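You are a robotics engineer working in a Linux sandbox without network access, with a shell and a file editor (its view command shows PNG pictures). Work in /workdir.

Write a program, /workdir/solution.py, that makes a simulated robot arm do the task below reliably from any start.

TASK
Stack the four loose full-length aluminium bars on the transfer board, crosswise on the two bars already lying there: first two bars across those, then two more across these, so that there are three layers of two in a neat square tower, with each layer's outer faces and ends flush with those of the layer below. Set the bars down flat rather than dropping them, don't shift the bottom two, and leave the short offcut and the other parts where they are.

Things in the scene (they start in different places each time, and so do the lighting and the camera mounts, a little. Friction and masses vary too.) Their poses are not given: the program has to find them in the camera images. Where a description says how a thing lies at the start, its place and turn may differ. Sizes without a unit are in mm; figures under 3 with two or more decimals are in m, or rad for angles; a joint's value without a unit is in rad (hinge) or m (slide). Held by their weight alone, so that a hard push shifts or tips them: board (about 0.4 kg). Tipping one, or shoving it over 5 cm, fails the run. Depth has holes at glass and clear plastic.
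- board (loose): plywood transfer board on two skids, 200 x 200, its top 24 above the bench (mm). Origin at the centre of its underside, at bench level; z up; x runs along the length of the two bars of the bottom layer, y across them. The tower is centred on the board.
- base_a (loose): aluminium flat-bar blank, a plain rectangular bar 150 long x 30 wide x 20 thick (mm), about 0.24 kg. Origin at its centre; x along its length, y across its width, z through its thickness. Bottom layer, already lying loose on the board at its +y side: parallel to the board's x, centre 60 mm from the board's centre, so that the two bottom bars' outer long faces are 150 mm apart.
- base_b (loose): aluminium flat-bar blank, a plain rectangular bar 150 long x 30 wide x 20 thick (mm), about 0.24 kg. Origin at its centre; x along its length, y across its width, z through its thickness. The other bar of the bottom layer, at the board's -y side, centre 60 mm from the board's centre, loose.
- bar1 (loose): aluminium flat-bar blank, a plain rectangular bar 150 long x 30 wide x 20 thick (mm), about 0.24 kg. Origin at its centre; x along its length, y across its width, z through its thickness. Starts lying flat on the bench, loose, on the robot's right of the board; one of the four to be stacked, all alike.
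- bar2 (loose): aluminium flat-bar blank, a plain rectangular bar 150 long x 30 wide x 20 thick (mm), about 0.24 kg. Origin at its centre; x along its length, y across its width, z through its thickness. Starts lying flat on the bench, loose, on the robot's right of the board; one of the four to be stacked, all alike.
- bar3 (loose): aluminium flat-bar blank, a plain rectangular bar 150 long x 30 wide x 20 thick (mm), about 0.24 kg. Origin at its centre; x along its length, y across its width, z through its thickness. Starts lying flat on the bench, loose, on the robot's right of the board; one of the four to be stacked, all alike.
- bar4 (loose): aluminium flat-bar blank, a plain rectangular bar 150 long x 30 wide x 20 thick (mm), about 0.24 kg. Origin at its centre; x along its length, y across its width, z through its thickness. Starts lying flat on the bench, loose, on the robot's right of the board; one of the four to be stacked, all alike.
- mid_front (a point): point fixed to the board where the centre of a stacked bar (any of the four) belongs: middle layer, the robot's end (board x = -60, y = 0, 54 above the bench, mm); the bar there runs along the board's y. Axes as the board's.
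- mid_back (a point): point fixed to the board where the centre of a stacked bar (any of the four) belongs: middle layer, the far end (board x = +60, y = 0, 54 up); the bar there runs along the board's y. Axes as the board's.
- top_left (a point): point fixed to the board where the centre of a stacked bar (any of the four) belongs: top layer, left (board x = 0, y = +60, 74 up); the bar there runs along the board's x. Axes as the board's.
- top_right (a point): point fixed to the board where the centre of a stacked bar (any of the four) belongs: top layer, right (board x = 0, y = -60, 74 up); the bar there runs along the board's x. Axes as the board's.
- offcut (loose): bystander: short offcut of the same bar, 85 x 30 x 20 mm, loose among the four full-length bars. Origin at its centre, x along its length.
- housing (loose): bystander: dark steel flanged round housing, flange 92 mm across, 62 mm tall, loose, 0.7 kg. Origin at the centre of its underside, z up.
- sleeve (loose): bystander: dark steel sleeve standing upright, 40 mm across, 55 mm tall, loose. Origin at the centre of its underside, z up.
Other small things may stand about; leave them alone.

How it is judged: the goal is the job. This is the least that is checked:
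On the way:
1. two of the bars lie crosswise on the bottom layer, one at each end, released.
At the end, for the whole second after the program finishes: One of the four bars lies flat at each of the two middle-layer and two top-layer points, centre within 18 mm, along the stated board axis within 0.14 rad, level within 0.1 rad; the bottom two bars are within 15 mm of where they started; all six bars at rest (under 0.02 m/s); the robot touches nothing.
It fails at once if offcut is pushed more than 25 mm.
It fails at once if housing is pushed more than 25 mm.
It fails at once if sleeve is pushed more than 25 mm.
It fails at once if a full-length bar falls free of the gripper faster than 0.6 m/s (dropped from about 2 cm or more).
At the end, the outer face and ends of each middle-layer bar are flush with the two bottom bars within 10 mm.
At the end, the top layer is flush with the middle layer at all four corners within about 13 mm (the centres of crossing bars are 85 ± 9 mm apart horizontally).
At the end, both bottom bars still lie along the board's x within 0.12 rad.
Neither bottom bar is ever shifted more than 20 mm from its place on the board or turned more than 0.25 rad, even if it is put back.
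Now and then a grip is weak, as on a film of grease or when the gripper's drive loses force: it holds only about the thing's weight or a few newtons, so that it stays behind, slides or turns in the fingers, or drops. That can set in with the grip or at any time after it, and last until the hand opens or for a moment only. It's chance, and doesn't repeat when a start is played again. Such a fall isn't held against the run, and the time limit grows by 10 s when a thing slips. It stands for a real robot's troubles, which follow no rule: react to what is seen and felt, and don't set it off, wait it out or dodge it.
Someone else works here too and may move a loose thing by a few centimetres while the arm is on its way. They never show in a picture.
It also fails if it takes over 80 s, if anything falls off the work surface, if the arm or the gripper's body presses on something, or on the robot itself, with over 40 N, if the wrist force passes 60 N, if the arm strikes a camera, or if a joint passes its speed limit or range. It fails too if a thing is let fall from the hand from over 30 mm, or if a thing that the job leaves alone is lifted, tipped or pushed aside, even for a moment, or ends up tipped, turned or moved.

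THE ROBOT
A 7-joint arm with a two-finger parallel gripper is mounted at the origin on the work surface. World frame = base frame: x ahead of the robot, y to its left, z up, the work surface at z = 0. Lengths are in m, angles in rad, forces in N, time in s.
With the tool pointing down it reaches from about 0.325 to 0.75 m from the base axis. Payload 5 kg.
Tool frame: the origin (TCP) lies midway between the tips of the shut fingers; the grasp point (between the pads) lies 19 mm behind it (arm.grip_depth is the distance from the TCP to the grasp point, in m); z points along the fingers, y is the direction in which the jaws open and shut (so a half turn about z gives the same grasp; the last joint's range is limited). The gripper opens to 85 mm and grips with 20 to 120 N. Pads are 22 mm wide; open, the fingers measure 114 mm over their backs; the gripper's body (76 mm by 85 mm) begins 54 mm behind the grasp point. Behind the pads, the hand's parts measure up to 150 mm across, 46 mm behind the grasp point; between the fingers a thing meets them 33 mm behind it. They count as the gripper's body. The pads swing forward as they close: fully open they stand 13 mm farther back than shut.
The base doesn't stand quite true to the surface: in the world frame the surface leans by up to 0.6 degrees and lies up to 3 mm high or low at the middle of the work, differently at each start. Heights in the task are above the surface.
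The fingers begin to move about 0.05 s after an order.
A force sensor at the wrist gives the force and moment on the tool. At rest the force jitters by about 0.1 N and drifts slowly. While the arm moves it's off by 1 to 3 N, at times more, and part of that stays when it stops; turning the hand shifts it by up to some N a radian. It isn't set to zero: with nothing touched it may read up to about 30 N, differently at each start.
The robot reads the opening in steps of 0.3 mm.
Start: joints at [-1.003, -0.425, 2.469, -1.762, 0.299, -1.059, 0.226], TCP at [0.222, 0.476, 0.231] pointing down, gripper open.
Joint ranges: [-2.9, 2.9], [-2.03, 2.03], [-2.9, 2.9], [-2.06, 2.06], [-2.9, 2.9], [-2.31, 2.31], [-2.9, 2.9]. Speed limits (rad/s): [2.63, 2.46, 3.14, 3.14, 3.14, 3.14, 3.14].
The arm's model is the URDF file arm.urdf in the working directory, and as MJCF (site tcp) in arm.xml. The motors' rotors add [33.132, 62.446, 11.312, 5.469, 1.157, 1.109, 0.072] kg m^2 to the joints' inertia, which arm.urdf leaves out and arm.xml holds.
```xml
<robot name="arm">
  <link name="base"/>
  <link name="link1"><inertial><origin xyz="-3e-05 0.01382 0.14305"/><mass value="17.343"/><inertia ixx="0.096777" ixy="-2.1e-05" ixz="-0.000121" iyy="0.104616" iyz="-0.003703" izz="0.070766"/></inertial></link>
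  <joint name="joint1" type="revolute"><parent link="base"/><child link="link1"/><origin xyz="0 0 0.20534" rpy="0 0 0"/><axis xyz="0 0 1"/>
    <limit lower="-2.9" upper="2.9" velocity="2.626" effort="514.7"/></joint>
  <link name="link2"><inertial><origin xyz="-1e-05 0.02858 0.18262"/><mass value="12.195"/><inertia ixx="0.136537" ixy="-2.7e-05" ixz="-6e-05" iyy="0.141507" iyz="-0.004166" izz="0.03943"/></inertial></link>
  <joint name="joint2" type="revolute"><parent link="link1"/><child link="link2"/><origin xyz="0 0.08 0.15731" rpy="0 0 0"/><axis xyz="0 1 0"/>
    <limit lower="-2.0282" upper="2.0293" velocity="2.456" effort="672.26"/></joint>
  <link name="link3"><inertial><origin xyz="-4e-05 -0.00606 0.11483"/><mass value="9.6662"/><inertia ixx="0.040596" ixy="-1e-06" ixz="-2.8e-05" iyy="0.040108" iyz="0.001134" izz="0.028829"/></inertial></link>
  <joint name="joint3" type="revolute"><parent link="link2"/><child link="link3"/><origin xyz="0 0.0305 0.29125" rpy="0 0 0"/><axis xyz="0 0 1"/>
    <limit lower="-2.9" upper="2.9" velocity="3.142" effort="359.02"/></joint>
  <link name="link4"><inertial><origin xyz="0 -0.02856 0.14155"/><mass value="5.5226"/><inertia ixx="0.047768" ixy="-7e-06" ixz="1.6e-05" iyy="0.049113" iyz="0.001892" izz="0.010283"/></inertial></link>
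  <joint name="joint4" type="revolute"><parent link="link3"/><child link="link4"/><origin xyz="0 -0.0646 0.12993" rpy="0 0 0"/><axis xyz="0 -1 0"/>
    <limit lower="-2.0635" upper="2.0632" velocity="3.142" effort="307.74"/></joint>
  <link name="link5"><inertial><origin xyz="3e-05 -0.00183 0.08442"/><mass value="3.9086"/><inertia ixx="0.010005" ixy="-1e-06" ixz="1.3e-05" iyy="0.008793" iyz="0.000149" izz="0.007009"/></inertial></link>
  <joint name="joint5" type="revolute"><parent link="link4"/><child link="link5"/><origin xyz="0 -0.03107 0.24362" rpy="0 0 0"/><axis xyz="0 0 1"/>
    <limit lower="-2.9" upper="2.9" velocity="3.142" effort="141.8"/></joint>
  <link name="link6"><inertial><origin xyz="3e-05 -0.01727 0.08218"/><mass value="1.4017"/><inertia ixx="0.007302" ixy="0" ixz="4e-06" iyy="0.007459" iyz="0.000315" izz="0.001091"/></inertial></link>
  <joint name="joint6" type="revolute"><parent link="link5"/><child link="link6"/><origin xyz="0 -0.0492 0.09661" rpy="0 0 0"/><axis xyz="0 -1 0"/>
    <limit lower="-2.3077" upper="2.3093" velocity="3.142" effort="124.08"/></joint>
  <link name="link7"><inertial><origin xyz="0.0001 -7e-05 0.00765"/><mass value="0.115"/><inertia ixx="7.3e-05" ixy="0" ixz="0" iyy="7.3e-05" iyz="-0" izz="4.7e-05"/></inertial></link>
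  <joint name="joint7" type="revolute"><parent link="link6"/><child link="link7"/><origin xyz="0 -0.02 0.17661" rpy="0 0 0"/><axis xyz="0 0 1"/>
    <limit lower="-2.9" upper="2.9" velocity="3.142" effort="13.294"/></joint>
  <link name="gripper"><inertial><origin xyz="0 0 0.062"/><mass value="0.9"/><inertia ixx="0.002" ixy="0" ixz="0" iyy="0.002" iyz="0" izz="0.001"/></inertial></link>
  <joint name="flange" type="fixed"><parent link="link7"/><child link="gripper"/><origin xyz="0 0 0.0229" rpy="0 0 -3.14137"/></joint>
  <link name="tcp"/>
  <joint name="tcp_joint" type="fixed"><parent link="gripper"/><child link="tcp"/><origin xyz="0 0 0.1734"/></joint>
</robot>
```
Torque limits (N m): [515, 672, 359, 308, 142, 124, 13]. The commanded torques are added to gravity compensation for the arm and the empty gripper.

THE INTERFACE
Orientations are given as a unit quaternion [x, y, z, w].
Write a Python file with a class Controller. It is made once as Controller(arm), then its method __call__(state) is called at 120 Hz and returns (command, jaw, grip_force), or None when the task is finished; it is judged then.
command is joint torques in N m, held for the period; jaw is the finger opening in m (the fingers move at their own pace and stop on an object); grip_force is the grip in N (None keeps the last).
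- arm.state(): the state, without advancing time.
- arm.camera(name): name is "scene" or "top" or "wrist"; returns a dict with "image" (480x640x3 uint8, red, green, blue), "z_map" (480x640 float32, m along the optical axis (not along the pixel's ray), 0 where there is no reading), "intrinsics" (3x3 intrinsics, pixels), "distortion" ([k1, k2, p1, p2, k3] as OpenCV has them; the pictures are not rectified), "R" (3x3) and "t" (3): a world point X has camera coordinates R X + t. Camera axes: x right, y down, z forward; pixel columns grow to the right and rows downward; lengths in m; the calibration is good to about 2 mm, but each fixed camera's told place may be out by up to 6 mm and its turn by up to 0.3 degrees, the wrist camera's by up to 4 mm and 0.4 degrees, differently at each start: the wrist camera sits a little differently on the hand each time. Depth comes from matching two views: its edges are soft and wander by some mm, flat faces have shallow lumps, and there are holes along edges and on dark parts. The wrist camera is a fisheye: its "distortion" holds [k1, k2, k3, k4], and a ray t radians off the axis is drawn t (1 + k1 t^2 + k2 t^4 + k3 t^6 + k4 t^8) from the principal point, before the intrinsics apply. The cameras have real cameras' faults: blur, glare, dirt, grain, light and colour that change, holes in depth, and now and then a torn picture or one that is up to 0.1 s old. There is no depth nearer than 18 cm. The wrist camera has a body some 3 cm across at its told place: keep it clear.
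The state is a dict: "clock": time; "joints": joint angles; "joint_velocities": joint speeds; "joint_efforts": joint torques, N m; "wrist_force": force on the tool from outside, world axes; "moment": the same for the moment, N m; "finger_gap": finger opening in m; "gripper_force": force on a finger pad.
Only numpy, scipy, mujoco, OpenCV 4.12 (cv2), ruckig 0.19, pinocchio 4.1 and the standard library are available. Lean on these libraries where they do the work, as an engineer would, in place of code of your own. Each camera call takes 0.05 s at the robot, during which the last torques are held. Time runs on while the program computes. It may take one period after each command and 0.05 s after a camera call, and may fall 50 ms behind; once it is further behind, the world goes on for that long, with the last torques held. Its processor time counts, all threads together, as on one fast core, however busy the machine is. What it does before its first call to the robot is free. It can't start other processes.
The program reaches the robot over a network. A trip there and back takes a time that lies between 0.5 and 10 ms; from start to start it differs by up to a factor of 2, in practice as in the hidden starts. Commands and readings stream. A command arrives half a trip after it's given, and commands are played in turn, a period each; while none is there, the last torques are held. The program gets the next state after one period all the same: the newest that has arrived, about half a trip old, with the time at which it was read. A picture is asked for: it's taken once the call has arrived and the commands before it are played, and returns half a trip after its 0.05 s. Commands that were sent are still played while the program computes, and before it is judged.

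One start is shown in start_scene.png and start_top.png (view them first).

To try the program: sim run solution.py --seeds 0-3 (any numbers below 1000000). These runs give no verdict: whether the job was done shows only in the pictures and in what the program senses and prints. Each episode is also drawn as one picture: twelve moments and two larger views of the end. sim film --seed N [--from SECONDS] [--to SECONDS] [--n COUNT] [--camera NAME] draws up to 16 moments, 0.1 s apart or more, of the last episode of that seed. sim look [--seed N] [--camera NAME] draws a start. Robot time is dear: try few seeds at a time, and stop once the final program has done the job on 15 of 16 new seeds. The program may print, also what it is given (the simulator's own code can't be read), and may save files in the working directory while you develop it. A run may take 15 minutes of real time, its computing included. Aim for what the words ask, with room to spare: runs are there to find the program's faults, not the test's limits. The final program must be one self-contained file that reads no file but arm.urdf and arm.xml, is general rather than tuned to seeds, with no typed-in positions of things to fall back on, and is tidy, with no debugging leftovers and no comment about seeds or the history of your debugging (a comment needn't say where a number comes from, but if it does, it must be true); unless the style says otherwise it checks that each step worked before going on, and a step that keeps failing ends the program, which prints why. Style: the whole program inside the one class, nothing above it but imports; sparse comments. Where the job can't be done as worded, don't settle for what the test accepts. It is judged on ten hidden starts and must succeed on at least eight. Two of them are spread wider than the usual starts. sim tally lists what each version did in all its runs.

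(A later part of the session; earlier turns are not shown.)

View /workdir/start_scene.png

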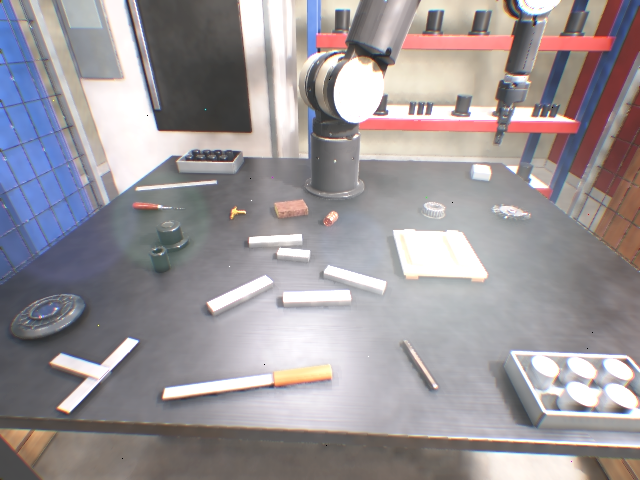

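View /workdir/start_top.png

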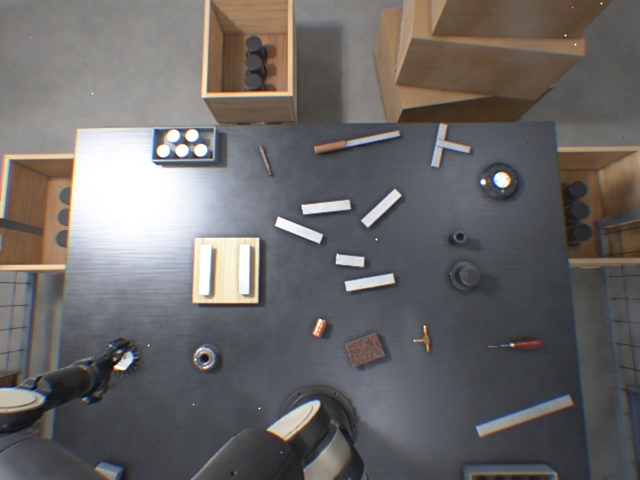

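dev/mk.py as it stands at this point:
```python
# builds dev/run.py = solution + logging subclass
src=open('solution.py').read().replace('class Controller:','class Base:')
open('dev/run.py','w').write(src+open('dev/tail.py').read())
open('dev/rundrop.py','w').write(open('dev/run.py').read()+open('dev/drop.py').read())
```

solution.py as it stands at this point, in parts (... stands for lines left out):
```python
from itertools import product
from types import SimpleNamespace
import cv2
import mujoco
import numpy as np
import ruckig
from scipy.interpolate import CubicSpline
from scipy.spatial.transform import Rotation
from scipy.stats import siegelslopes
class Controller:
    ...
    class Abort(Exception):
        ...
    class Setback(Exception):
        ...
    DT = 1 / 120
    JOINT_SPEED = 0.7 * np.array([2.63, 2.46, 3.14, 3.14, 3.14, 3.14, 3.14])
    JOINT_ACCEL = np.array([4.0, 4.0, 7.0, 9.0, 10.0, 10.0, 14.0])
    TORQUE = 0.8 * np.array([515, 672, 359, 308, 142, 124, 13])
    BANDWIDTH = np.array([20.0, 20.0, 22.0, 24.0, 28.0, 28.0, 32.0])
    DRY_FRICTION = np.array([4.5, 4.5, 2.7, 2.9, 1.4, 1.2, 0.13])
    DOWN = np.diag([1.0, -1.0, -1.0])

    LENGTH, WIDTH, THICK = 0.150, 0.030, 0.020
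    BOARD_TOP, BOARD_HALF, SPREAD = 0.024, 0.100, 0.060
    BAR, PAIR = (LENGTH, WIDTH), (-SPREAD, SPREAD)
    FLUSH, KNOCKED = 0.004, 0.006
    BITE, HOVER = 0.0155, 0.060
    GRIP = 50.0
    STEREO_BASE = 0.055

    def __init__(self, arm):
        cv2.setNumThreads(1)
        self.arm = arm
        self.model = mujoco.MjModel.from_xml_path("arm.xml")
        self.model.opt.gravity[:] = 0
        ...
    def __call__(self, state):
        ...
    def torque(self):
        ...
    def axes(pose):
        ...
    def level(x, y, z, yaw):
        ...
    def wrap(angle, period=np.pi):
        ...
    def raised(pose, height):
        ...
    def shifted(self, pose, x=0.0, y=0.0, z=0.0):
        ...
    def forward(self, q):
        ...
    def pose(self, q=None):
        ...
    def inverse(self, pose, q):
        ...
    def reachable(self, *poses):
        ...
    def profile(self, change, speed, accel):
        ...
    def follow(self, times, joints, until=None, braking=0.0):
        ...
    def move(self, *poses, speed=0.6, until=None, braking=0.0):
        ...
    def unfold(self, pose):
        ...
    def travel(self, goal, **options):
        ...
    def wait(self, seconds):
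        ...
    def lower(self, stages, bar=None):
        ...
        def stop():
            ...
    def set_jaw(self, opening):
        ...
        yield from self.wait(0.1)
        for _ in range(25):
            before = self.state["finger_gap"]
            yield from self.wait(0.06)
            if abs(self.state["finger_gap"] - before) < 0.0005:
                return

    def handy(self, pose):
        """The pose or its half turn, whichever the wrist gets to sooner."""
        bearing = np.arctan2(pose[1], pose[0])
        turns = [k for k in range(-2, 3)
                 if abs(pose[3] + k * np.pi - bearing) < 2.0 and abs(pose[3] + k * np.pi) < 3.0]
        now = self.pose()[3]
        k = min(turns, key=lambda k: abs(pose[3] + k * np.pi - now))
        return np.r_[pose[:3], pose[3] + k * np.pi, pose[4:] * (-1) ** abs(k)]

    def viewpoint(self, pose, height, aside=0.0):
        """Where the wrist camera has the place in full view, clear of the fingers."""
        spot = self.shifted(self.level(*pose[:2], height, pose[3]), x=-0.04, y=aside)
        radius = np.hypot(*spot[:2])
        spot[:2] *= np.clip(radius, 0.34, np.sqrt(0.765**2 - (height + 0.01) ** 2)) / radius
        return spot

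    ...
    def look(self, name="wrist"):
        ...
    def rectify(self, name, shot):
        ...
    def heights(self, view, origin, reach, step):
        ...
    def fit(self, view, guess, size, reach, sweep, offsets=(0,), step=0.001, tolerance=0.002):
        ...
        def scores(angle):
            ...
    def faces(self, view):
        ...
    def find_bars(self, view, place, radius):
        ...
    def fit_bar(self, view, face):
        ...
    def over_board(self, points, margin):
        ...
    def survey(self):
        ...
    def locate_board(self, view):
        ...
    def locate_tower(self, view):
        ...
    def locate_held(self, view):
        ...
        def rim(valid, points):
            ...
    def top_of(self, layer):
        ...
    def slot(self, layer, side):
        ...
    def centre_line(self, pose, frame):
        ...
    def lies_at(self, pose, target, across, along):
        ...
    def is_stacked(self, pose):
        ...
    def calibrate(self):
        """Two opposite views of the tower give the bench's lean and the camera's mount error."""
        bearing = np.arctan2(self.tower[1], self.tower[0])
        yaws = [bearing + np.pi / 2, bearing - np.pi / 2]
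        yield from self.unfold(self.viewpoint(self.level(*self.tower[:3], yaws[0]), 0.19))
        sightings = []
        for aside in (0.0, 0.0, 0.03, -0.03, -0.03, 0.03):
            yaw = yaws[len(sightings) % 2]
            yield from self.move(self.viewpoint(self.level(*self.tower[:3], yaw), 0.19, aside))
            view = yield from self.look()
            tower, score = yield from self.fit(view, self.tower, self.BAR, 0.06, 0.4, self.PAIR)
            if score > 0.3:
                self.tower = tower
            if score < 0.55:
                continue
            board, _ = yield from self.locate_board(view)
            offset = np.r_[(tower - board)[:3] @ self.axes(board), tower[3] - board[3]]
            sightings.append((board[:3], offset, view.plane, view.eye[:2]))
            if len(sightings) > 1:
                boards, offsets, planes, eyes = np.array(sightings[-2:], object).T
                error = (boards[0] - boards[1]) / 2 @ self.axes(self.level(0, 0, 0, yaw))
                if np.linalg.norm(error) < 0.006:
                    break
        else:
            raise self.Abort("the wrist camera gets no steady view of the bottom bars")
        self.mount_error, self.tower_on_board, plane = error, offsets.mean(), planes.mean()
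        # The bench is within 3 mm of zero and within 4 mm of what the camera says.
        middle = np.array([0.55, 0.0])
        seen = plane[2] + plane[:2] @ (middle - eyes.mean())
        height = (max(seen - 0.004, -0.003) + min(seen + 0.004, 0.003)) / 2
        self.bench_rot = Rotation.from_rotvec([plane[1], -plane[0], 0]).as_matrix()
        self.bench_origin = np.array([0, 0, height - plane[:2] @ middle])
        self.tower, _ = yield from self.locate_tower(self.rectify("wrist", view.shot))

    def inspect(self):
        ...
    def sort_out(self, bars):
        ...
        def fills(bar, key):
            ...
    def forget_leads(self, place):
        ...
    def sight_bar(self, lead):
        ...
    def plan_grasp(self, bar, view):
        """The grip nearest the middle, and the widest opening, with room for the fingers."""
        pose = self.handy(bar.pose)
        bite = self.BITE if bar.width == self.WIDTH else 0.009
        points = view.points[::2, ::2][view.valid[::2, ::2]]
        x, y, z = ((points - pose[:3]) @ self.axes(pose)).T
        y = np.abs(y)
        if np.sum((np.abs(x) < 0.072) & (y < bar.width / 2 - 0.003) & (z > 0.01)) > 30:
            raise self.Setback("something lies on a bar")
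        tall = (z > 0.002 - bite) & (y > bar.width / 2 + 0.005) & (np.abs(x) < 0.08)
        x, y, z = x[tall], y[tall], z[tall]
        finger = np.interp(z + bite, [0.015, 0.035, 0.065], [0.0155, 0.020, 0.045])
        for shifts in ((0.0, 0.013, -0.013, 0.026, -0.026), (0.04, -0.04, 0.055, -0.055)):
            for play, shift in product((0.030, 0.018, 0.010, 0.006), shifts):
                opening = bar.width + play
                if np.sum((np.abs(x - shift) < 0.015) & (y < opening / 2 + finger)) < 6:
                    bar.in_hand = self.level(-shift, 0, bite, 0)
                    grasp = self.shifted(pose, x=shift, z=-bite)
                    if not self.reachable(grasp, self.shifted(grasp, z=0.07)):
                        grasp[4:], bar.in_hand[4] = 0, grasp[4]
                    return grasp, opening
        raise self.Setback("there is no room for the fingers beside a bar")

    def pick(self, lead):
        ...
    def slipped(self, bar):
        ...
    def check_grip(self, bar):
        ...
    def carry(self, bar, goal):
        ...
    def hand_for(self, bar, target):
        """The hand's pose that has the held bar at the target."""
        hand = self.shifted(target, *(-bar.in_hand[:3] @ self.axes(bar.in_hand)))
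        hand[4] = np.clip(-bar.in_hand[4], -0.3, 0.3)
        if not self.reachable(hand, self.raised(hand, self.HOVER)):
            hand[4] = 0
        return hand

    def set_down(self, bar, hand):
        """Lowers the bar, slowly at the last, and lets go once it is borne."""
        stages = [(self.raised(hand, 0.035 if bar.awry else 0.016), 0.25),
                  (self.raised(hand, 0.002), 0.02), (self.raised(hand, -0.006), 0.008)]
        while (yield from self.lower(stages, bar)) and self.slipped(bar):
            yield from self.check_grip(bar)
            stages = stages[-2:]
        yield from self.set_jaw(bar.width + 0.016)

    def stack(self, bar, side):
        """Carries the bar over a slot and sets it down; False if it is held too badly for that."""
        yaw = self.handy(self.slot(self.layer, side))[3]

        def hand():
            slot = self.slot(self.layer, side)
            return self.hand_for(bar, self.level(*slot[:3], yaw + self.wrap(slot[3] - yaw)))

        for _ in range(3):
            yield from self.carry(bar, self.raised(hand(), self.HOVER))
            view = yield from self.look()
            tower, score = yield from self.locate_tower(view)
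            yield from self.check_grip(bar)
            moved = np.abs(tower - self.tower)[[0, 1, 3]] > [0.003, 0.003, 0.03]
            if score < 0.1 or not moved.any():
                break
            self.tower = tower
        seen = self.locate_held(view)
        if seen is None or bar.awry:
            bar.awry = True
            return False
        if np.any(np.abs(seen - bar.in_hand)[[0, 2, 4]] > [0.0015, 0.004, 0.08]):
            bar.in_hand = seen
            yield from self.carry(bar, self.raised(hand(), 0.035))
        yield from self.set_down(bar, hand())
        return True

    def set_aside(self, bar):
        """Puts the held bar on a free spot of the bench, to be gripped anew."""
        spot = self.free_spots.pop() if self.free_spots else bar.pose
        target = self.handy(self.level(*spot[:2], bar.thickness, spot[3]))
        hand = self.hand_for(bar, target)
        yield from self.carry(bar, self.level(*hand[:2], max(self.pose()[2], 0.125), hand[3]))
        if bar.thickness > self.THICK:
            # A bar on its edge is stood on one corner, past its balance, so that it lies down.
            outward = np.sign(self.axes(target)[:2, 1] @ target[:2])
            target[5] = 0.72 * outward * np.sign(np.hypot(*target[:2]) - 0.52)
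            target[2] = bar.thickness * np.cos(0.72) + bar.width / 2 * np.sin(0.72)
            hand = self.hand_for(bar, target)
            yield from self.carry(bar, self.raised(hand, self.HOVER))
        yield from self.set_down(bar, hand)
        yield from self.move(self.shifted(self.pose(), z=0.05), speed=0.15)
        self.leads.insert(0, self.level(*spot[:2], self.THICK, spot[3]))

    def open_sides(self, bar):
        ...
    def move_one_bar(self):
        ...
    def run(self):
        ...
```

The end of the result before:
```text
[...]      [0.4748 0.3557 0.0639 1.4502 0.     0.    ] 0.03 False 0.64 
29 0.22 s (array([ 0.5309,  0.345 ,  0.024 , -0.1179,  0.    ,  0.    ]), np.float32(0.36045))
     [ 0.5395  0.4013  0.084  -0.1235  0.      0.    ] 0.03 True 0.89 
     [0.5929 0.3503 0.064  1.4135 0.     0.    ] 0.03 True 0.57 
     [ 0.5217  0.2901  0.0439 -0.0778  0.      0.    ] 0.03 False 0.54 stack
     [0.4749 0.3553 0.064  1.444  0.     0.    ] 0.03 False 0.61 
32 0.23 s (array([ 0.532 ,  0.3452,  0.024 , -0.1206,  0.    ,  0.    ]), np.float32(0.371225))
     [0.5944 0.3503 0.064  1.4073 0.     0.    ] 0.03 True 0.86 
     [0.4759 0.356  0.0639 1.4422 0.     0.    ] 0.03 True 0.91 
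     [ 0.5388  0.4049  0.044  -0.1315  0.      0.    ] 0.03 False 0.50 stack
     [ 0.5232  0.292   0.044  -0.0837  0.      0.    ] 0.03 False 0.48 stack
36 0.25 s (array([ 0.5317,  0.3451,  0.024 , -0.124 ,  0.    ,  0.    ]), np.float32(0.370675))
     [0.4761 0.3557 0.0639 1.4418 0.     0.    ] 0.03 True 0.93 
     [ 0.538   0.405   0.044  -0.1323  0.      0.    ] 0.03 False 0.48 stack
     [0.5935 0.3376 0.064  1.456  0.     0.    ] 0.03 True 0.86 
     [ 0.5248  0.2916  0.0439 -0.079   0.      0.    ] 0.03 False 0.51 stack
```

```bash
cd /workdir; sed -i 's/yield from self.set_jaw(bar.width + 0.016)/yield from self.set_jaw(bar.width + (0.008 if hand[5] else 0.016))/' solution.py
cat > dev/edge.py <<'E'

Logged=Controller
class Controller(Logged):
    done=False
    def stack(s,bar,side):
        if s.done: return (yield from super().stack(bar,side))
        s.done=True
        t=s.handy(s.level(*bar.pose[:2],.1,bar.pose[3]));yield from s.move(s.raised(s.pose(),.09))
        t[5]=1.2*np.sign(s.axes(t)[:2,1]@t[:2])*np.sign(np.hypot(*t[:2])-.52)
        yield from s.move(t);t[2]=.042
        yield from s.lower([(t,.04)])
        yield from s.set_jaw(.036)
        yield from s.move(s.shifted(s.pose(),z=.05),speed=.3)
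        yield from s.move(s.raised(s.pose(),.09))
        s.leads.insert(0,bar.pose);return True
E
echo "open('dev/runedge.py','w').write(open('dev/run.py').read()+open('dev/edge.py').read())" >> dev/mk.py
python dev/mk.py; mkdir -p keep; mv data/r233158* data/r233118* keep/; rm data/r*; sim run dev/run.py --seeds 10-15 | grep -v -e 'touch True -\?0\.[0-4]' -e ' tower d' -e drawn; sim run dev/runedge.py --seeds 1
```

```text
seed 10: ran (42.11 s)
  peaks (forces smoothed over 0.04 s; joint_speed as a share of its limit): {'wrist_N': 15.71, 'joint_speed': 0.7}
  printed:
    0.26 survey [ 0.604  0.194  0.044 -0.379  0.     0.   ] [(0.572, 0.015, 2.221), (0.701, -0.063, 1.893), (0.659, -0.216, 1.736), (0.551, -0.294, 2.034)]
    4.33 calib [ 3.29 -4.16  0.  ] [0.    0.    0.004] [-0.007  0.004  1.   ] [ 0.474  0.218 20.    -0.412]
    5.58  #4 lead [0.572 0.015] ['[-8.235  7.471] 0.89']
    10.03    held [-0.458 15.515 -0.   ]
    13.25    inspect 3 ['(1, 1) al -0.5 ac 1.1']
    14.57  #8 lead [ 0.701 -0.063] ['[-6.965  9.703] 0.92']
    18.51    held [-0.198 14.946 -0.   ]
    21.81    inspect 4 ['(1, -1) al -0.1 ac 0.8', '(1, 1) al -0.8 ac 1.3']
    23.81  #12 lead [ 0.659 -0.216] ['[-11.249  11.642] 0.90']
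    28.26    held [ 1.12  15.943 -0.   ]
    31.57    inspect 5 ['(2, -1) al -2.1 ac 2.2']
    33.14  #16 lead [ 0.551 -0.294] ['[-10.194   5.614] 0.90']
    37.52    held [-0.137 15.032 -0.   ]
    40.81    inspect 6 ['(2, -1) al -1.9 ac 2.3', '(2, 1) al 0.1 ac 1.2']
    The tower is complete.
    data/r235377.pkl
seed 11: ran (46.14 s)
  peaks (forces smoothed over 0.04 s; joint_speed as a share of its limit): {'wrist_N': 17.84, 'joint_speed': 0.7}
  printed:
    0.26 survey [ 0.388  0.325  0.044 -0.464  0.     0.   ] [(0.68, 0.054, 1.674), (0.494, -0.066, 1.893), (0.656, -0.165, 1.313), (0.587, -0.324, 1.883)]
    4.52 calib [ 3.285 -1.077  0.   ] [ 0.     0.    -0.004] [ 0.004 -0.003  1.   ] [-0.     1.048 20.     7.451]
    6.00  #4 lead [0.68  0.054] ['[ 9.442 -7.223] 0.90']
    10.73    held [ 0.223 16.029 -0.   ]
    13.93    inspect 3 ['(1, 1) al -0.0 ac 1.4']
    15.79  #8 lead [ 0.494 -0.066] ['[ 9.279 -4.444] 0.89']
    20.43    held [ 0.014 14.518 -0.   ]
    23.87    inspect 4 ['(1, 1) al 0.2 ac 0.8', '(1, -1) al -0.4 ac 0.3']
    25.72  #12 lead [ 0.656 -0.165] ['[ 9.44  -5.686] 0.87']
    30.38    held [ 0.105 15.65  -0.   ]
    33.67    inspect 5 ['(2, -1) al 0.3 ac 1.7']
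    36.33  #16 lead [ 0.587 -0.324] ['[ 7.847 -5.185] 0.90']
    41.19    held [ 1.81  7.88 -0.  ]
    43.11    touch True -0.9
    44.84    inspect 6 ['(2, 1) al -1.4 ac 1.4', '(2, -1) al -0.2 ac 2.9']
    The tower is complete.
    data/r235444.pkl
seed 12: ran (45.01 s)
  peaks (forces smoothed over 0.04 s; joint_speed as a share of its limit): {'wrist_N': 18.37, 'joint_speed': 0.7}
  printed:
    0.26 survey [ 0.393  0.359  0.044 -0.336  0.     0.   ] [(0.524, 0.012, 1.621), (0.44, -0.174, 1.877), (0.584, -0.153, 1.318), (0.665, -0.138, 1.527)]
    4.50 calib [-1.361 -1.797  0.   ] [ 0.     0.    -0.001] [ 0.006 -0.005  1.   ] [ 0.533  0.449 20.     5.351]
    5.88  #4 lead [0.524 0.012] ['[ 8.107 -5.265] 0.90']
    10.66    held [ 0.005 14.834 -0.   ]
    13.91    inspect 3 ['(1, 1) al -1.3 ac 2.7']
    15.85  #8 lead [ 0.44  -0.174] ['[ 9.68  -6.435] 0.88']
    20.62    held [ 0.378 13.96  -0.   ]
    24.11    inspect 4 ['(1, -1) al -0.5 ac 1.0', '(1, 1) al -1.2 ac 2.1']
    25.93  #12 lead [ 0.584 -0.153] ['[93.988 10.509] 0.80', '[10.55  -5.956] 0.81']
    30.72    held [-1.276 14.744 -0.   ]
    34.06    inspect 5 ['(2, -1) al -0.1 ac 1.8']
    35.81  #16 lead [ 0.665 -0.138] ['[10.212 -5.234] 0.89']
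    40.38    held [-0.351 14.042 -0.   ]
    43.71    inspect 6 ['(2, -1) al -0.3 ac 1.5', '(2, 1) al 0.3 ac 1.1']
    The tower is complete.
    data/r235393.pkl
seed 13: ran (44.21 s)
  peaks (forces smoothed over 0.04 s; joint_speed as a share of its limit): {'wrist_N': 13.04, 'joint_speed': 0.7}; upsets: ['bar1 was moved 32 mm at 14.4 s']
  printed:
    0.26 survey [ 0.613  0.186  0.044 -0.236  0.     0.   ] [(0.503, -0.009, 1.471), (0.683, -0.099, 1.19), (0.443, -0.207, 1.527), (0.587, -0.339, 1.446)]
    4.32 calib [ 1.117 -0.285  0.   ] [0.    0.    0.004] [-0.006  0.003  1.   ] [ 0.109  2.223 20.     3.612]
    5.49  #4 lead [ 0.503 -0.009] ['[-7.911  3.916] 0.82']
    10.43    held [ 0.378 14.339 -0.   ]
    13.68    inspect 3 ['(1, -1) al 0.6 ac 0.8']
    14.93  #8 lead [ 0.683 -0.099] ['[-3.828  2.313] 0.90']
    18.99    held [ 0.589 15.29  -0.   ]
    22.29    inspect 4 ['(1, -1) al 0.4 ac 0.7', '(1, 1) al -0.2 ac 1.4']
    23.73  #12 lead [ 0.443 -0.207] ['[-7.637 -3.335] 0.93']
    29.65    held [ 0.069 15.685 -0.   ]
    32.92    inspect 5 ['(2, -1) al -1.8 ac 1.4']
    34.52  #16 lead [ 0.587 -0.339] ['[-22.435 -29.723] 0.92']
    39.12    held [-1.04  14.944 -0.   ]
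    41.20    touch True -4.1
    42.91    inspect 6 ['(2, -1) al -1.1 ac 2.3', '(2, 1) al 0.8 ac 1.8']
    The tower is complete.
    data/r235425.pkl
seed 14: ran (45.16 s)
  peaks (forces smoothed over 0.04 s; joint_speed as a share of its limit): {'wrist_N': 17.95, 'joint_speed': 0.7}
  printed:
    0.26 survey [0.474 0.333 0.044 0.374 0.    0.   ] [(0.458, -0.051, 1.893), (0.578, -0.099, 1.107), (0.383, -0.165, 1.816), (0.572, -0.381, 1.107)]
    4.41 calib [ 2.336 -0.523  0.   ] [ 0.     0.    -0.002] [ 0.004 -0.004  1.   ] [ 0.687  0.12  20.    -5.091]
    5.94  #4 lead [ 0.458 -0.051] ['[ -68.547 -124.682] part 0.52', '[  5.641 -11.237] 0.91']
    10.32    held [ 0.106 15.054 -0.   ]
    12.27    touch True -3.0
    13.95    inspect 3 ['(1, -1) al -0.3 ac 1.7']
    15.50  #8 lead [ 0.578 -0.099] ['[ 5.809 -9.745] 0.89']
    19.91    held [-0.184 13.982 -0.   ]
    23.17    inspect 4 ['(1, 1) al 0.8 ac 1.1', '(1, -1) al -0.0 ac 1.9']
    24.87  #12 lead [ 0.383 -0.165] ['[ 6.026 -9.87 ] 0.90']
    29.83    held [ 0.503 15.653 -0.   ]
    33.09    inspect 5 ['(2, -1) al 0.1 ac 2.0']
    35.18  #16 lead [ 0.572 -0.381] ['[  9.689 -12.51 ] 0.88']
    40.06    held [ 0.011  9.87  -0.   ]
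    42.07    touch True -1.5
    43.86    inspect 6 ['(2, 1) al -0.7 ac 1.5', '(2, -1) al -0.4 ac 3.4']
    The tower is complete.
    data/r236208.pkl
seed 15: ran (42.72 s)
  peaks (forces smoothed over 0.04 s; joint_speed as a share of its limit): {'wrist_N': 18.02, 'joint_speed': 0.7}
  printed:
    0.26 survey [ 0.498  0.228  0.044 -0.457  0.     0.   ] [(0.674, 0.033, 2.29), (0.563, -0.06, 1.347), (0.545, -0.234, 2.119), (0.497, -0.306, 2.058)]
    4.46 calib [-1.101 -5.097  0.   ] [ 0.     0.    -0.001] [0.002 0.008 1.   ] [ 0.109 -0.224 20.    -1.98 ]
    5.85  #4 lead [0.674 0.033] ['[-5.694 11.695] 0.89', '[-107.57   -84.995] 0.79']
    10.22    held [-0.055 15.11  -0.   ]
    13.43    inspect 3 ['(1, 1) al 0.7 ac 2.0']
    14.82  #8 lead [ 0.563 -0.06 ] ['[3.833 7.242] 0.88']
    18.81    held [ 0.006 14.339 -0.   ]
    22.12    inspect 4 ['(1, -1) al -0.1 ac 0.6', '(1, 1) al 0.3 ac 1.4']
    23.96  #12 lead [ 0.545 -0.234] ['[-52.475 -63.603] 0.80', '[-5.057  8.702] 0.87']
    28.52    held [-0.251 15.34  -0.   ]
    31.79    inspect 5 ['(2, -1) al 0.0 ac 2.0']
    33.50  #16 lead [ 0.497 -0.306] ['[-3.575  8.26 ] 0.87']
    38.04    held [-0.396 14.681 -0.   ]
    39.68    touch True -0.6
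    41.42    inspect 6 ['(2, -1) al -0.8 ac 3.3', '(2, 1) al -1.3 ac 2.2']
    The tower is complete.
    data/r236132.pkl
6 run
seed 1: ran (10.12 s, 0.05 s of it while the program computed)
  peaks (forces smoothed over 0.04 s; joint_speed as a share of its limit): {'wrist_N': 4.38, 'joint_speed': 0.7}
  printed:
    0.26 survey [0.483 0.313 0.044 0.464 0.    0.   ] [(0.653, 0.03, 1.599), (0.515, -0.117, 1.622), (0.71, -0.135, 1.009), (0.416, -0.357, 1.981)]
    4.47  #3 tower d [-4.874 -3.573  0.675] 0.64
    4.47 calib [ 2.229 -3.503  0.   ] [0.    0.    0.005] [-0.008 -0.001  1.   ] [-0.016 -1.471 20.     5.637]
    5.78  #4 lead [0.653 0.03 ] ['[-7.78  -3.268] 0.91']
    Stopped: the pose [ 0.645  0.027  0.099 -1.57   0.     1.016] is out of reach
    data/r236421.pkl
seed 1 drawn, picture: /workdir/pics/film_20_1.png
1 run
```

```bash
cd /workdir; python - <<'E'
import pickle,numpy as np
np.set_printoptions(precision=1,suppress=True,linewidth=200)
for n,a,b,k in ((235425,40.5,41.35,6),(236208,11.7,12.4,6),(235444,38.3,41.2,12),(236208,37.2,40,12),(235425,24.3,28,15)):
  L,_=pickle.load(open(f'data/r{n}.pkl','rb'));print(n)
  for r in L[(L[:,0]>a)&(L[:,0]<b)][::k]: print('%.2f'%r[0],r[36:39],r[39:42]*100,(r[42]*1e3).round(1),r[43].round(1),r[44].round(3))
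E
```

```text
235425
40.51 [ 0.5 24.   3.5] [  6.2  17.9 -69.4] 28.6 52.7 0.0
40.56 [ 0.9 24.   3.8] [  6.7  17.4 -69.5] 28.6 52.7 0.0
40.61 [ 1.  24.   3.7] [  6.4  16.2 -70. ] 28.6 52.7 0.0
40.66 [ 1.  23.9  3.8] [  4.8  14.9 -70.4] 28.6 52.7 0.0
40.71 [-0.1 24.6 12.5] [ 16.4  39.  -70.7] 28.6 53.9 0.0
40.76 [ 0.  24.2 12.4] [  6.7  36.2 -70. ] 28.6 54.5 0.0
40.81 [ 0.6 24.2 12.6] [  8.8  23.9 -70.1] 28.6 55.2 0.0
40.86 [ 0.9 24.2 12.8] [  2.4  19.6 -71.4] 28.6 56.0 0.0
40.91 [ 1.2 24.1 13. ] [  3.2  16.6 -70.9] 28.6 56.8 0.0
40.96 [ 1.5 24.4 13.3] [  7.5  13.3 -70.7] 28.6 57.7 0.0
41.01 [ 1.3 24.3 13.3] [  6.   11.  -71.6] 28.6 58.6 0.0
41.06 [ 1.3 24.4 13.2] [  6.3  10.5 -71.9] 28.6 59.4 0.0
41.11 [ 1.4 24.7 13.2] [ 12.1   7.3 -71.5] 28.6 60.3 0.0
41.16 [ 1.2 24.4 13.3] [  8.9  10.1 -71.2] 28.6 61.2 0.0
41.21 [ 1.9 24.4 13.3] [ 10.9  -2.5 -71.1] 28.6 62.0 0.046
41.26 [ 0.9 24.3  4.2] [  6.7  14.9 -70. ] 29.2 37.3 0.046
41.31 [ 0.5 24.3  6. ] [  5.3  17.4 -69.9] 35.7 0.0 0.046
236208
11.71 [ 6.5  5.7 -5.1] [-7.3  9.5  1.4] 28.6 52.7 0.0
11.76 [ 6.4  5.7 -5.1] [-7.3 10.2  1.2] 28.6 52.7 0.0
11.81 [ 6.5  5.4 -5.2] [-9.2  9.6  1.2] 28.6 52.7 0.0
11.86 [ 6.3  5.9 -5.5] [-7.8 10.5  2.7] 28.6 52.7 0.0
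11.91 [4.5 5.8 3.9] [-9.6 42.9  2.5] 28.6 54.1 0.0
11.96 [4.5 5.9 3.8] [-10.1  45.2   1.3] 28.6 54.7 0.0
12.01 [4.3 5.  4.1] [-20.5  45.7   1.5] 28.6 55.4 0.0
12.06 [4.8 5.1 4. ] [-22.   38.2   0.3] 28.6 56.2 0.0
12.11 [4.9 5.3 4.1] [-17.4  34.8   1. ] 28.6 57.1 0.0
12.16 [4.5 5.3 4.4] [-22.   39.2   0.4] 28.6 57.9 0.0
12.21 [5.1 5.3 4.4] [-18.6  31.    0.6] 28.6 58.7 0.0
12.26 [5.4 5.8 4.6] [-14.   25.9   1.2] 28.6 59.6 0.0
12.31 [6.9 6.8 3.1] [11.2 -2.7  1.7] 28.6 59.8 0.046
12.36 [ 6.3  5.7 -2.2] [-8.4  9.4  0.8] 33.3 0.0 0.046
235444
38.31 [-8.3  8.7 -5.8] [ 1.4 -0.2 -2.5] 55.5 0.0 0.033
38.41 [-8.4  8.7 -5.5] [ 1.7  0.  -2.2] 40.7 0.0 0.033
38.51 [-8.4  8.8 -5.4] [ 1.2  0.5 -1.7] 33.0 0.0 0.033
38.61 [-8.   8.7 -6.3] [ 0.9 -0.1 -2.2] 32.4 0.0 0.0
38.71 [-8.3  8.3 -7.3] [ 2.2  0.  -2.4] 28.6 52.4 0.0
38.81 [-8.2  8.6 -8.6] [ 2.1 -1.5 -2. ] 28.6 52.4 0.0
38.91 [ -8.3   8.7 -10.4] [ 0.9  1.6 -2.2] 28.6 52.4 0.0
39.01 [-7.9  7.8 -9.5] [ 0.7  1.3 -2.2] 28.6 52.4 0.0
39.11 [-7.8  7.2 -7. ] [ 1.6 -0.8 -1.8] 28.6 52.4 0.0
39.21 [-7.1  8.2 -6.4] [-5.4 -2.3 -2. ] 28.6 52.5 0.0
39.31 [-7.6  7.  -6.1] [-16.8  -6.2  -2.5] 28.6 52.5 0.0
39.41 [-6.7  6.5 -8.1] [-15.8  -7.6  -1.8] 29.2 32.0 0.0
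39.51 [-6.9  8.4 -8.6] [-9.2 -4.5 -1.6] 28.0 54.8 0.0
39.61 [-10.2   9.1  -7.9] [ 1.7  2.3 -1.2] 28.0 54.8 0.0
39.71 [-9.4  9.3 -6.8] [2.5 0.7 0. ] 28.0 54.8 0.0
39.81 [-8.6  9.6 -9.2] [0.3 2.3 0.3] 28.0 54.8 0.0
39.91 [-10.3   6.9  -9. ] [0.5 2.  0.3] 28.0 54.8 0.0
40.01 [-9.4  8.2 -7.3] [1.5 3.2 1.7] 28.0 54.8 0.0
40.11 [-8.3  9.2 -9. ] [0.2 2.3 1.7] 28.0 54.8 0.0
40.21 [-8.7  8.3 -7.2] [1.2 3.2 3.6] 28.0 54.8 0.0
40.31 [-7.8  7.1 -7.6] [-0.6  2.5  2.9] 28.0 54.8 0.0
40.41 [-8.6  8.3 -9.3] [-0.7  1.1  4.6] 28.0 54.8 0.0
40.51 [-7.7  7.9 -8.9] [1.9 6.4 4.6] 28.0 54.8 0.0
40.61 [-8.5  8.4 -8.2] [6.2 5.8 5.1] 28.0 54.8 0.0
40.71 [-9.8  9.  -8. ] [18.1 10.8  5.7] 28.0 54.8 0.0
40.81 [-10.4   8.4  -8.4] [16.4  8.8  5.7] 28.0 54.8 0.0
40.91 [-9.9  7.9 -7.5] [7.  7.4 6.3] 28.0 54.8 0.0
41.01 [-9.1  7.2 -8. ] [-0.9  3.6  5.6] 28.0 54.8 0.0
41.16 [-9.1  6.9 -8. ] [-1.7  2.6  6. ] 28.0 54.8 0.0
236208
37.21 [ 6.3  4.9 -2.5] [ -4.6   0.9 -12.1] 45.4 0.0 0.033
37.31 [ 6.4  4.8 -2.4] [ -4.8   1.  -11.8] 33.3 0.0 0.033
37.41 [ 6.3  4.8 -2.7] [ -4.8   0.1 -10.8] 33.0 0.0 0.0
37.51 [ 5.8  4.7 -5. ] [ -6.   -0.4 -12.6] 28.6 52.7 0.0
37.61 [ 5.9  4.5 -5.3] [ -4.4   0.7 -10.9] 28.6 52.7 0.0
37.71 [ 6.3  5.4 -6.5] [ -5.3   0.2 -12.1] 28.6 52.7 0.0
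37.81 [ 5.8  4.2 -6.5] [ -5.5   0.5 -10.8] 28.6 52.7 0.0
37.91 [ 8.   4.1 -4.7] [ -5.7   0.3 -12.3] 28.6 52.7 0.0
38.01 [ 6.8  4.3 -3.5] [-10.9   0.2 -11.5] 28.3 56.2 0.0
38.11 [ 6.3  1.7 -3.3] [-24.7  -0.5 -10.7] 28.3 56.2 0.0
38.21 [ 6.8  2.2 -5.5] [-23.9  -1.6 -11.6] 28.3 56.2 0.0
38.31 [ 4.2  3.1 -4.2] [-15.6  -0.8 -11.6] 28.3 56.2 0.0
38.41 [ 5.6  4.9 -5.9] [ -3.9   0.2 -12.4] 28.3 56.2 0.0
38.51 [ 6.9  5.5 -5.2] [ -6.9   1.1 -12.5] 28.3 56.2 0.0
38.61 [ 5.8  6.  -6. ] [ -6.9   0.4 -13.6] 28.3 56.2 0.0
38.71 [ 8.   4.7 -3.7] [ -5.   -0.3 -13.7] 28.3 56.2 0.0
38.81 [ 6.3  5.3 -5.2] [ -6.8   0.4 -13.1] 28.3 56.2 0.0
38.91 [ 5.9  6.  -4.9] [ -6.7   0.8 -14.9] 28.3 56.2 0.0
39.01 [ 6.2  3.5 -6.4] [ -7.8   1.8 -14.4] 28.3 56.2 0.0
39.11 [ 6.4  3.7 -6.2] [ -6.8   3.7 -14.7] 28.3 56.2 0.0
39.21 [ 6.   4.3 -6. ] [ -7.1   2.1 -15.4] 28.3 56.2 0.0
39.31 [ 5.3  4.4 -5.3] [ -8.4   0.6 -15.1] 28.3 56.2 0.0
39.41 [ 6.2  4.4 -5.8] [ -7.    1.5 -14.5] 28.3 56.2 0.0
39.51 [ 6.5  6.1 -4. ] [  3.3   1.2 -16. ] 28.3 56.2 0.0
39.61 [ 6.1  6.9 -5. ] [ 11.1   4.2 -15.9] 28.3 56.2 0.0
39.71 [ 6.3  7.4 -5.4] [ 10.7   4.8 -15.2] 28.3 56.2 0.0
39.81 [ 6.   5.5 -5.2] [ -3.7   3.4 -15.9] 28.3 56.2 0.0
39.91 [ 6.   5.  -5.6] [ -8.6   2.2 -16.2] 28.3 56.2 0.0
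235425
24.31 [-1.  23.1  6.5] [-11.5  13.5 -48.8] 59.9 0.0 0.06
24.43 [-0.9 23.9  6.7] [ -8.8  15.1 -60.1] 59.9 0.0 0.06
24.56 [-1.1 23.3  6.2] [ -3.   17.5 -67.3] 59.9 0.0 0.06
24.68 [ 0.1 23.5  6. ] [ -0.1  16.5 -70. ] 59.9 0.0 0.06
24.81 [ 0.8 24.   6.5] [  4.7  16.8 -71.4] 59.9 0.0 0.06
24.93 [ 1.6 25.3  6.7] [  9.6  15.4 -67.1] 59.9 0.0 0.06
25.06 [ 2.  24.8  6. ] [ 13.   13.3 -60. ] 59.9 0.0 0.06
25.18 [ 2.9 23.1  7. ] [ 15.6  10.9 -48.5] 59.9 0.0 0.06
25.31 [ 3.1 23.2  6.2] [ 18.6   6.3 -33.7] 59.9 0.0 0.06
25.43 [ 3.6 21.7  6.3] [ 19.8   2.1 -21.9] 59.9 0.0 0.06
25.56 [ 3.4 21.6  5.5] [ 19.5   0.2 -13.6] 59.9 0.0 0.06
25.68 [ 3.9 21.8  6.1] [ 19.9   0.1 -11.9] 59.9 0.0 0.06
25.81 [ 3.8 21.8  6.2] [ 20.2  -0.7 -10.5] 59.9 0.0 0.06
25.99 [ 4. 22.  7.] [ 19.5  -1.8 -11.4] 59.9 0.0 0.06
26.12 [ 2.3 21.6  6.6] [ 19.1  -0.9 -10.2] 59.9 0.0 0.06
26.24 [ 4.4 21.7  4.7] [ 19.5  -1.2 -10. ] 59.9 0.0 0.06
26.37 [ 3.6 21.9  5.3] [ 19.   -1.3 -10.5] 59.9 0.0 0.06
26.49 [ 3.9 22.3  6.8] [ 20.5   0.6 -10.3] 59.9 0.0 0.06
26.62 [ 3.4 22.2  6.2] [20.5 -0.2 -9. ] 59.9 0.0 0.06
26.74 [ 3.2 21.5  6.4] [20.6 -1.  -9.5] 59.9 0.0 0.06
26.87 [ 3.6 22.1  6.1] [19.4  0.  -9.8] 59.9 0.0 0.06
26.99 [ 3.7 21.9  6.1] [ 20.2  -1.5 -11. ] 59.9 0.0 0.06
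27.12 [ 3.6 22.2  6.2] [ 20.3  -0.  -10.9] 59.9 0.0 0.033
27.24 [ 3.7 22.1  6.3] [20.7 -0.5 -9.9] 46.9 0.0 0.033
27.37 [ 3.7 22.   6.2] [ 19.8  -0.8 -10.6] 33.0 0.0 0.033
27.49 [ 2.9 22.   5.2] [ 19.8   6.7 -10.4] 31.6 0.1 0.0
27.62 [ 4.  22.   3.7] [ 19.1  -2.5 -10.3] 28.6 52.6 0.0
27.74 [ 3.8 22.1  1.6] [ 21.1   0.3 -12.1] 28.6 52.6 0.0
27.87 [ 3.1 21.8  2.9] [ 21.    0.3 -10.8] 28.6 52.6 0.0
27.99 [ 2.8 21.6  4.9] [18.3 -1.5 -9.1] 28.6 52.6 0.0
```

```bash
cd /workdir; python - <<'E'
s=open('solution.py').read()
def rep(a,b,new):
    global s
    i=s.index(a);j=s.index(b,i);s=s[:i]+new+s[j:]
rep("    def handy(","    def viewpoint(",'''    def handy(self, pose, slack=0.0):
        """The pose or its half turn, whichever the last joint can get to sooner."""
        mid_range, now = np.arctan2(pose[1], pose[0]) - 0.275, self.pose()[3]
        yaws = {k: pose[3] + k * np.pi for k in range(-2, 3)}
        k = min((k for k, yaw in yaws.items() if abs(yaw - mid_range) < 1.9 + slack and abs(yaw) < 3),
                key=lambda k: abs(yaws[k] - now))
        return np.r_[pose[:3], yaws[k], pose[4:] * (-1) ** abs(k)]

''')
s=s.replace("pose = self.handy(bar.pose)\n","pose = self.handy(bar.pose, slack=0.17)\n")
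s=s.replace("np.linalg.norm(error) < 0.006","np.linalg.norm(error) < 0.009")
rep("    def set_down(","    def stack(",'''    def set_down(self, bar, hand):
        """Lowers the bar, slowly at the last, and lets go if it is borne; False if it is not."""
        hanging = self.state["wrist_force"][2]
        stages = [(self.raised(hand, 0.035 if bar.awry else 0.016), 0.25),
                  (self.raised(hand, 0.002), 0.02), (self.raised(hand, -0.008), 0.008)]
        while (yield from self.lower(stages, bar)) and self.slipped(bar):
            yield from self.check_grip(bar)
            stages = stages[-2:]
        if self.state["wrist_force"][2] - hanging < 1.5:
            return False
        yield from self.set_jaw(bar.width + (0.008 if hand[5] else 0.016))
        return True

''')
s=s.replace("        yield from self.set_down(bar, hand())\n        return True\n","        return (yield from self.set_down(bar, hand()))\n")
rep("            outward = np.sign","        yield from self.move(self.shifted(self.pose(), z=0.05)",'''            target[2] = bar.thickness * np.cos(self.TIP) + bar.width / 2 * np.sin(self.TIP)
            for target[5] in (self.TIP, -self.TIP):
                hand = self.hand_for(bar, target)
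                if self.reachable(hand, self.raised(hand, self.HOVER)):
                    break
            yield from self.carry(bar, self.raised(hand, self.HOVER))
        if not (yield from self.set_down(bar, hand)):
            raise self.Abort("a bar does not come to rest on the bench")
''')
s=s.replace("    GRIP = 50.0\n","    GRIP, TIP = 50.0, 0.72\n")
s=s.replace("max(self.pose()[2], 0.125), hand[3]))","max(self.pose()[2] + 0.03, 0.125), hand[3]))")
open('solution.py','w').write(s)
t=open('dev/tail.py').read().replace("1e3-6*(","1e3-8*(");open('dev/tail.py','w').write(t)
t=open('dev/edge.py').read().replace("if s.done:","if s.done or np.hypot(*bar.pose[:2])<.68:");open('dev/edge.py','w').write(t)
E
python dev/mk.py; rm data/r*; sim run dev/runedge.py --seeds 10
```

```text
seed 10: ran (60.53 s, 0.05 s of it while the program computed)
  peaks (forces smoothed over 0.04 s; joint_speed as a share of its limit): {'wrist_N': 16.57, 'joint_speed': 0.7}
  printed:
    0.26 survey [ 0.604  0.194  0.044 -0.379  0.     0.   ] [(0.572, 0.015, 2.221), (0.701, -0.063, 1.893), (0.659, -0.216, 1.736), (0.551, -0.294, 2.034)]
    4.38  #3 tower d [-4.792 -2.817 -0.531] 0.65
    4.38 calib [ 3.29 -4.16  0.  ] [0.    0.    0.004] [-0.007  0.004  1.   ] [ 0.474  0.218 20.    -0.412]
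    5.62  #4 lead [0.572 0.015] ['[-8.962  8.23 ] 0.90']
    10.08    held [ 0.595 15.562 -0.   ]
    11.67    touch True -0.1
    13.09  #7 tower d [ 1.202 -0.059 -0.161] 0.50
    13.32    inspect 3 ['(1, 1) al 0.1 ac 1.1']
    15.31  #8 lead [ 0.701 -0.063] ['[-9.268  3.91 ] 0.75']
    30.43  #10 lead [ 0.692 -0.059] ['[ -43.316 -147.217] part 0.34', '[16.742  8.428] 0.94']
    35.11    held [ 0.149 14.933 -0.   ]
    36.67    touch True 0.1
    38.42    inspect 4 ['(1, -1) al -0.3 ac 0.9', '(1, 1) al 0.1 ac 0.7']
    40.42  #14 lead [ 0.659 -0.216] ['[-11.411  11.549] 0.92']
    44.86  #16 tower d [-1.903  0.166 -0.979] 0.33
    44.86    held [ 1.083 15.932 -0.   ]
    47.21    touch True -6.2
    48.98    inspect 5 ['(2, -1) al -2.1 ac 1.7']
    50.54  #18 lead [ 0.551 -0.294] ['[-10.519   5.291] 0.90']
    54.92  #20 tower d [-1.264 -0.748 -2.353] 0.19
    54.92    held [-0.164 15.054 -0.   ]
    57.52    touch False -8.0
    59.23    inspect 6 ['(2, -1) al -1.6 ac 1.8', '(2, 1) al 0.6 ac 0.8']
    The tower is complete.
    data/r237999.pkl
seed 10 drawn, picture: /workdir/pics/film_21_10.png
1 run
```

```bash
cd /workdir; sim film --seed 10 --from 20 --to 30 --n 12 --camera scene; python - <<'E'
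import pickle,numpy as np
np.set_printoptions(precision=1,suppress=True,linewidth=200)
for n,a,b,k in ((237999,56.2,57.8,10),):
  L,_=pickle.load(open(f'data/r{n}.pkl','rb'));print(n)
  for r in L[(L[:,0]>a)&(L[:,0]<b)][::k]: print('%.2f'%r[0],r[36:39],r[39:42]*100,(r[42]*1e3).round(1),r[43].round(1),r[44].round(3))
E
ls -t pics | head -1
```

```text
picture: /workdir/pics/part_0_10.png
237999
56.21 [ 5.8 17.7  7.6] [-52.9  41.5 -46. ] 28.9 52.9 0.0
56.29 [ 5.5 17.6  7.2] [-53.1  41.  -46.1] 28.9 52.9 0.0
56.38 [ 5.9 18.   7.1] [-53.4  41.  -45.7] 28.9 52.9 0.0
56.46 [ 5.7 17.9  7.2] [-53.7  41.4 -45.7] 28.9 52.9 0.0
56.54 [ 4.5 18.7 15.6] [-38.3  59.6 -45.3] 28.9 54.5 0.0
56.62 [ 5.3 18.  15.8] [-51.1  45.5 -47.1] 28.9 55.6 0.0
56.71 [ 5.5 17.5 15.9] [-56.6  41.4 -46.3] 28.9 53.4 0.0
56.79 [ 5.8 17.7 15.6] [-56.   35.1 -47.1] 28.9 52.3 0.0
56.88 [ 5.7 18.  15.7] [-51.1  34.9 -46.3] 28.9 52.3 0.0
56.96 [ 5.4 18.4 15.3] [-39.   34.3 -46.3] 28.9 52.3 0.0
57.04 [ 6.1 18.4 15.4] [-41.7  32.9 -46.9] 28.9 52.3 0.0
57.12 [ 6.1 18.5 15.6] [-38.7  33.9 -45.7] 28.9 52.3 0.0
57.21 [ 5.8 18.8 15.5] [-34.2  34.7 -45.4] 28.9 52.3 0.0
57.29 [ 6.1 19.1 15.4] [-32.5  34.1 -47.7] 28.9 52.3 0.0
57.38 [ 5.9 19.1 15.3] [-29.5  28.6 -47.7] 29.2 52.3 0.0
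57.46 [ 6.1 19.5 15.3] [-26.2  31.  -47.1] 29.2 52.3 0.0
57.54 [ 6.1 18.9 14.8] [-36.3  30.1 -47.5] 29.2 52.2 0.046
57.62 [ 5.4 17.6  9.7] [-53.1  42.1 -46.8] 36.3 0.0 0.046
57.71 [ 5.5 17.7  9.7] [-53.   40.5 -46.6] 45.7 0.0 0.046
57.79 [ 5.4 17.8  9.7] [-52.9  40.  -45.6] 46.0 0.0 0.046
part_0_10.png
```

View /workdir/pics/part_0_10.png

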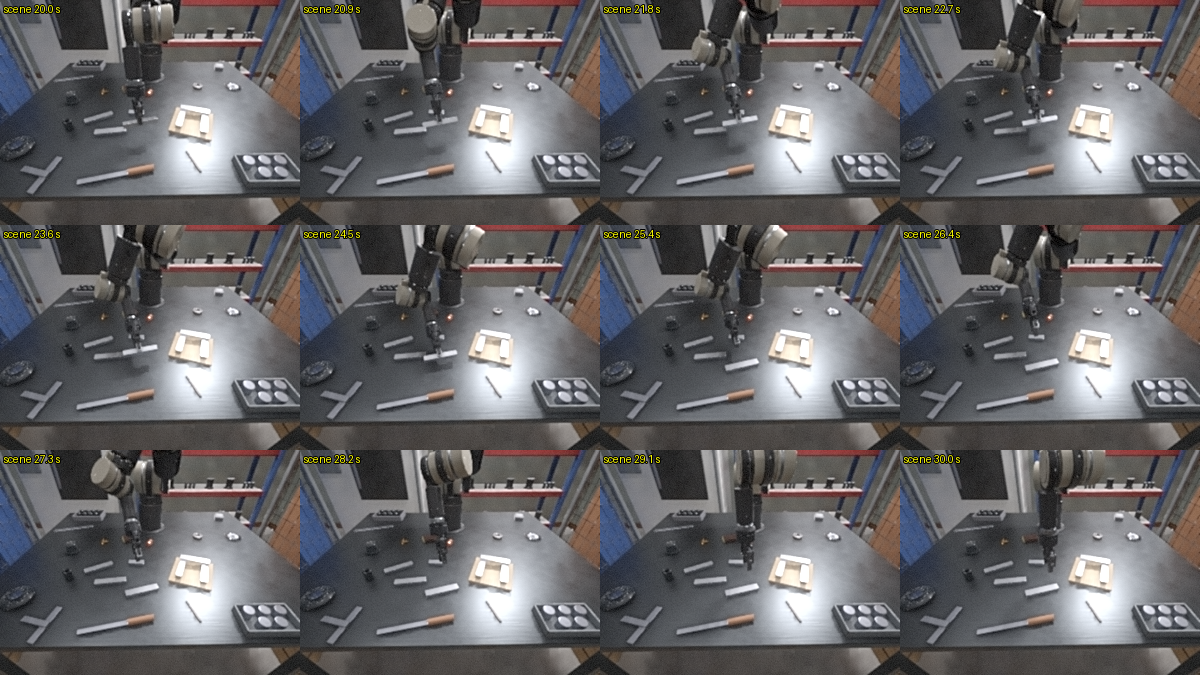

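```bash
cd /workdir; sed -i 's/t\[5\]=1.2/t[5]=1.0/; s/t\[2\]=.042/t[2]=.04;yield from s.move(t);t[2]=.015/; s/(t,.04)/(t,.015)/; s/set_jaw(.036)/set_jaw(.033)/; s/speed=.3/speed=.06/' dev/edge.py; python dev/mk.py; rm data/r*; sim run dev/runedge.py --seeds 10
```

```text
seed 10: stopped at 90.00 s: out of time (90.0 s)
  peaks (forces smoothed over 0.04 s; joint_speed as a share of its limit): {'wrist_N': 17.07, 'joint_speed': 0.71}
  printed:
    0.26 survey [ 0.604  0.194  0.044 -0.379  0.     0.   ] [(0.572, 0.015, 2.221), (0.701, -0.063, 1.893), (0.659, -0.216, 1.736), (0.551, -0.294, 2.034)]
    4.33  #3 tower d [-4.792 -2.817 -0.531] 0.65
    4.33 calib [ 3.29 -4.16  0.  ] [0.    0.    0.004] [-0.007  0.004  1.   ] [ 0.474  0.218 20.    -0.412]
    5.58  #4 lead [0.572 0.015] ['[-8.235  7.471] 0.89']
    10.03    held [-0.458 15.515 -0.   ]
    11.62    touch True -0.1
    13.28    inspect 3 ['(1, 1) al -1.1 ac 1.5']
    15.27  #8 lead [ 0.701 -0.063] ['[-9.307  3.3  ] part 0.74']
    16.10  #9 lead [ 0.692 -0.06 ] ['[ -41.596 -147.064] part 0.37', '[-0.224  4.652] 0.90']
    25.00    touch True 4.8
    30.69  #11 lead [ 0.691 -0.055] ['[ -44.108 -151.02 ] part 0.31', '[-28.221 -15.285] part 0.30']
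    31.57  #12 lead [ 0.663 -0.07 ] ['[ -14.65  -135.966] part 0.38', '[0.298 0.647] part 0.23']
    32.38  #13 lead [ 0.664 -0.07 ] ['[ -14.063 -136.157] part 0.40', '[ 0.541 -0.85 ] part 0.23']
    33.33  #14 lead [ 0.664 -0.071] ['[ -14.513 -135.995] part 0.36', '[-1.588  0.052] part 0.24']
    Setback: no whole bar lies where one was expected
    35.50    inspect 3 ['(1, 1) al -0.7 ac 1.5']
    37.57  #16 lead [ 0.659 -0.216] ['[-11.58   11.139] 0.92', '[  0.105 144.585] part 0.23']
    42.32    held [ 0.505 14.852 -0.   ]
    43.89    touch True 0.0
    45.63    inspect 4 ['(1, -1) al 0.5 ac 1.5', '(1, 1) al -0.9 ac 1.1']
    47.49  #20 lead [ 0.551 -0.294] ['[-10.245   5.317] 0.89']
    Setback: a bar slipped from the fingers
    51.67  #22 lead [ 0.541 -0.289] ['[ 0.822 -2.319] 0.89']
    56.30  #24 tower d [-1.706 -0.104  1.648] 0.33
    56.30    held [-0.027 15.914 -0.   ]
    57.88    touch True 0.0
    59.63    inspect 5 ['(2, -1) al -1.2 ac 1.3']
    61.03 survey [ 0.596  0.205  0.044 -0.348  0.     0.   ] [(0.665, -0.078, 1.754)]
    62.98  #27 lead [ 0.665 -0.078] ['[-1.491  8.616] part 0.31']
    63.77  #28 lead [ 0.664 -0.069] ['[-0.267  0.324] part 0.22']
    64.52  #29 lead [ 0.663 -0.069] ['[ 1.59  -1.709] part 0.21']
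    65.39  #30 lead [ 0.665 -0.071] ['[-1.906 -0.184] part 0.25']
    Setback: no whole bar lies where one was expected
    67.63    inspect 5 ['(2, -1) al -0.1 ac 0.2']
    69.13 survey [ 0.597  0.204  0.044 -0.353  0.     0.   ] [(0.662, -0.078, 1.745)]
    71.07  #33 lead [ 0.662 -0.078] ['[1.441 8.331] part 0.29']
    71.93  #34 lead [ 0.663 -0.07 ] ['[-1.613 -0.105] ODD 0.02 [ 0.662 -0.07   0.03  -1.383  0.     0.   ] 0.85']
    74.28 ASIDE
    data/r239710.pkl
    79.21    touch True 0.2
    83.64  #36 lead [ 0.662 -0.07 ] ['[-1.907 -1.154] 0.90']
    87.57  #38 tower d [-1.873 -0.57   1.694] 0.19
    87.57    held [ 0.512 15.684 -0.   ]
    89.14    touch True 0.0
seed 10 drawn, picture: /workdir/pics/film_22_10.png
1 run
```

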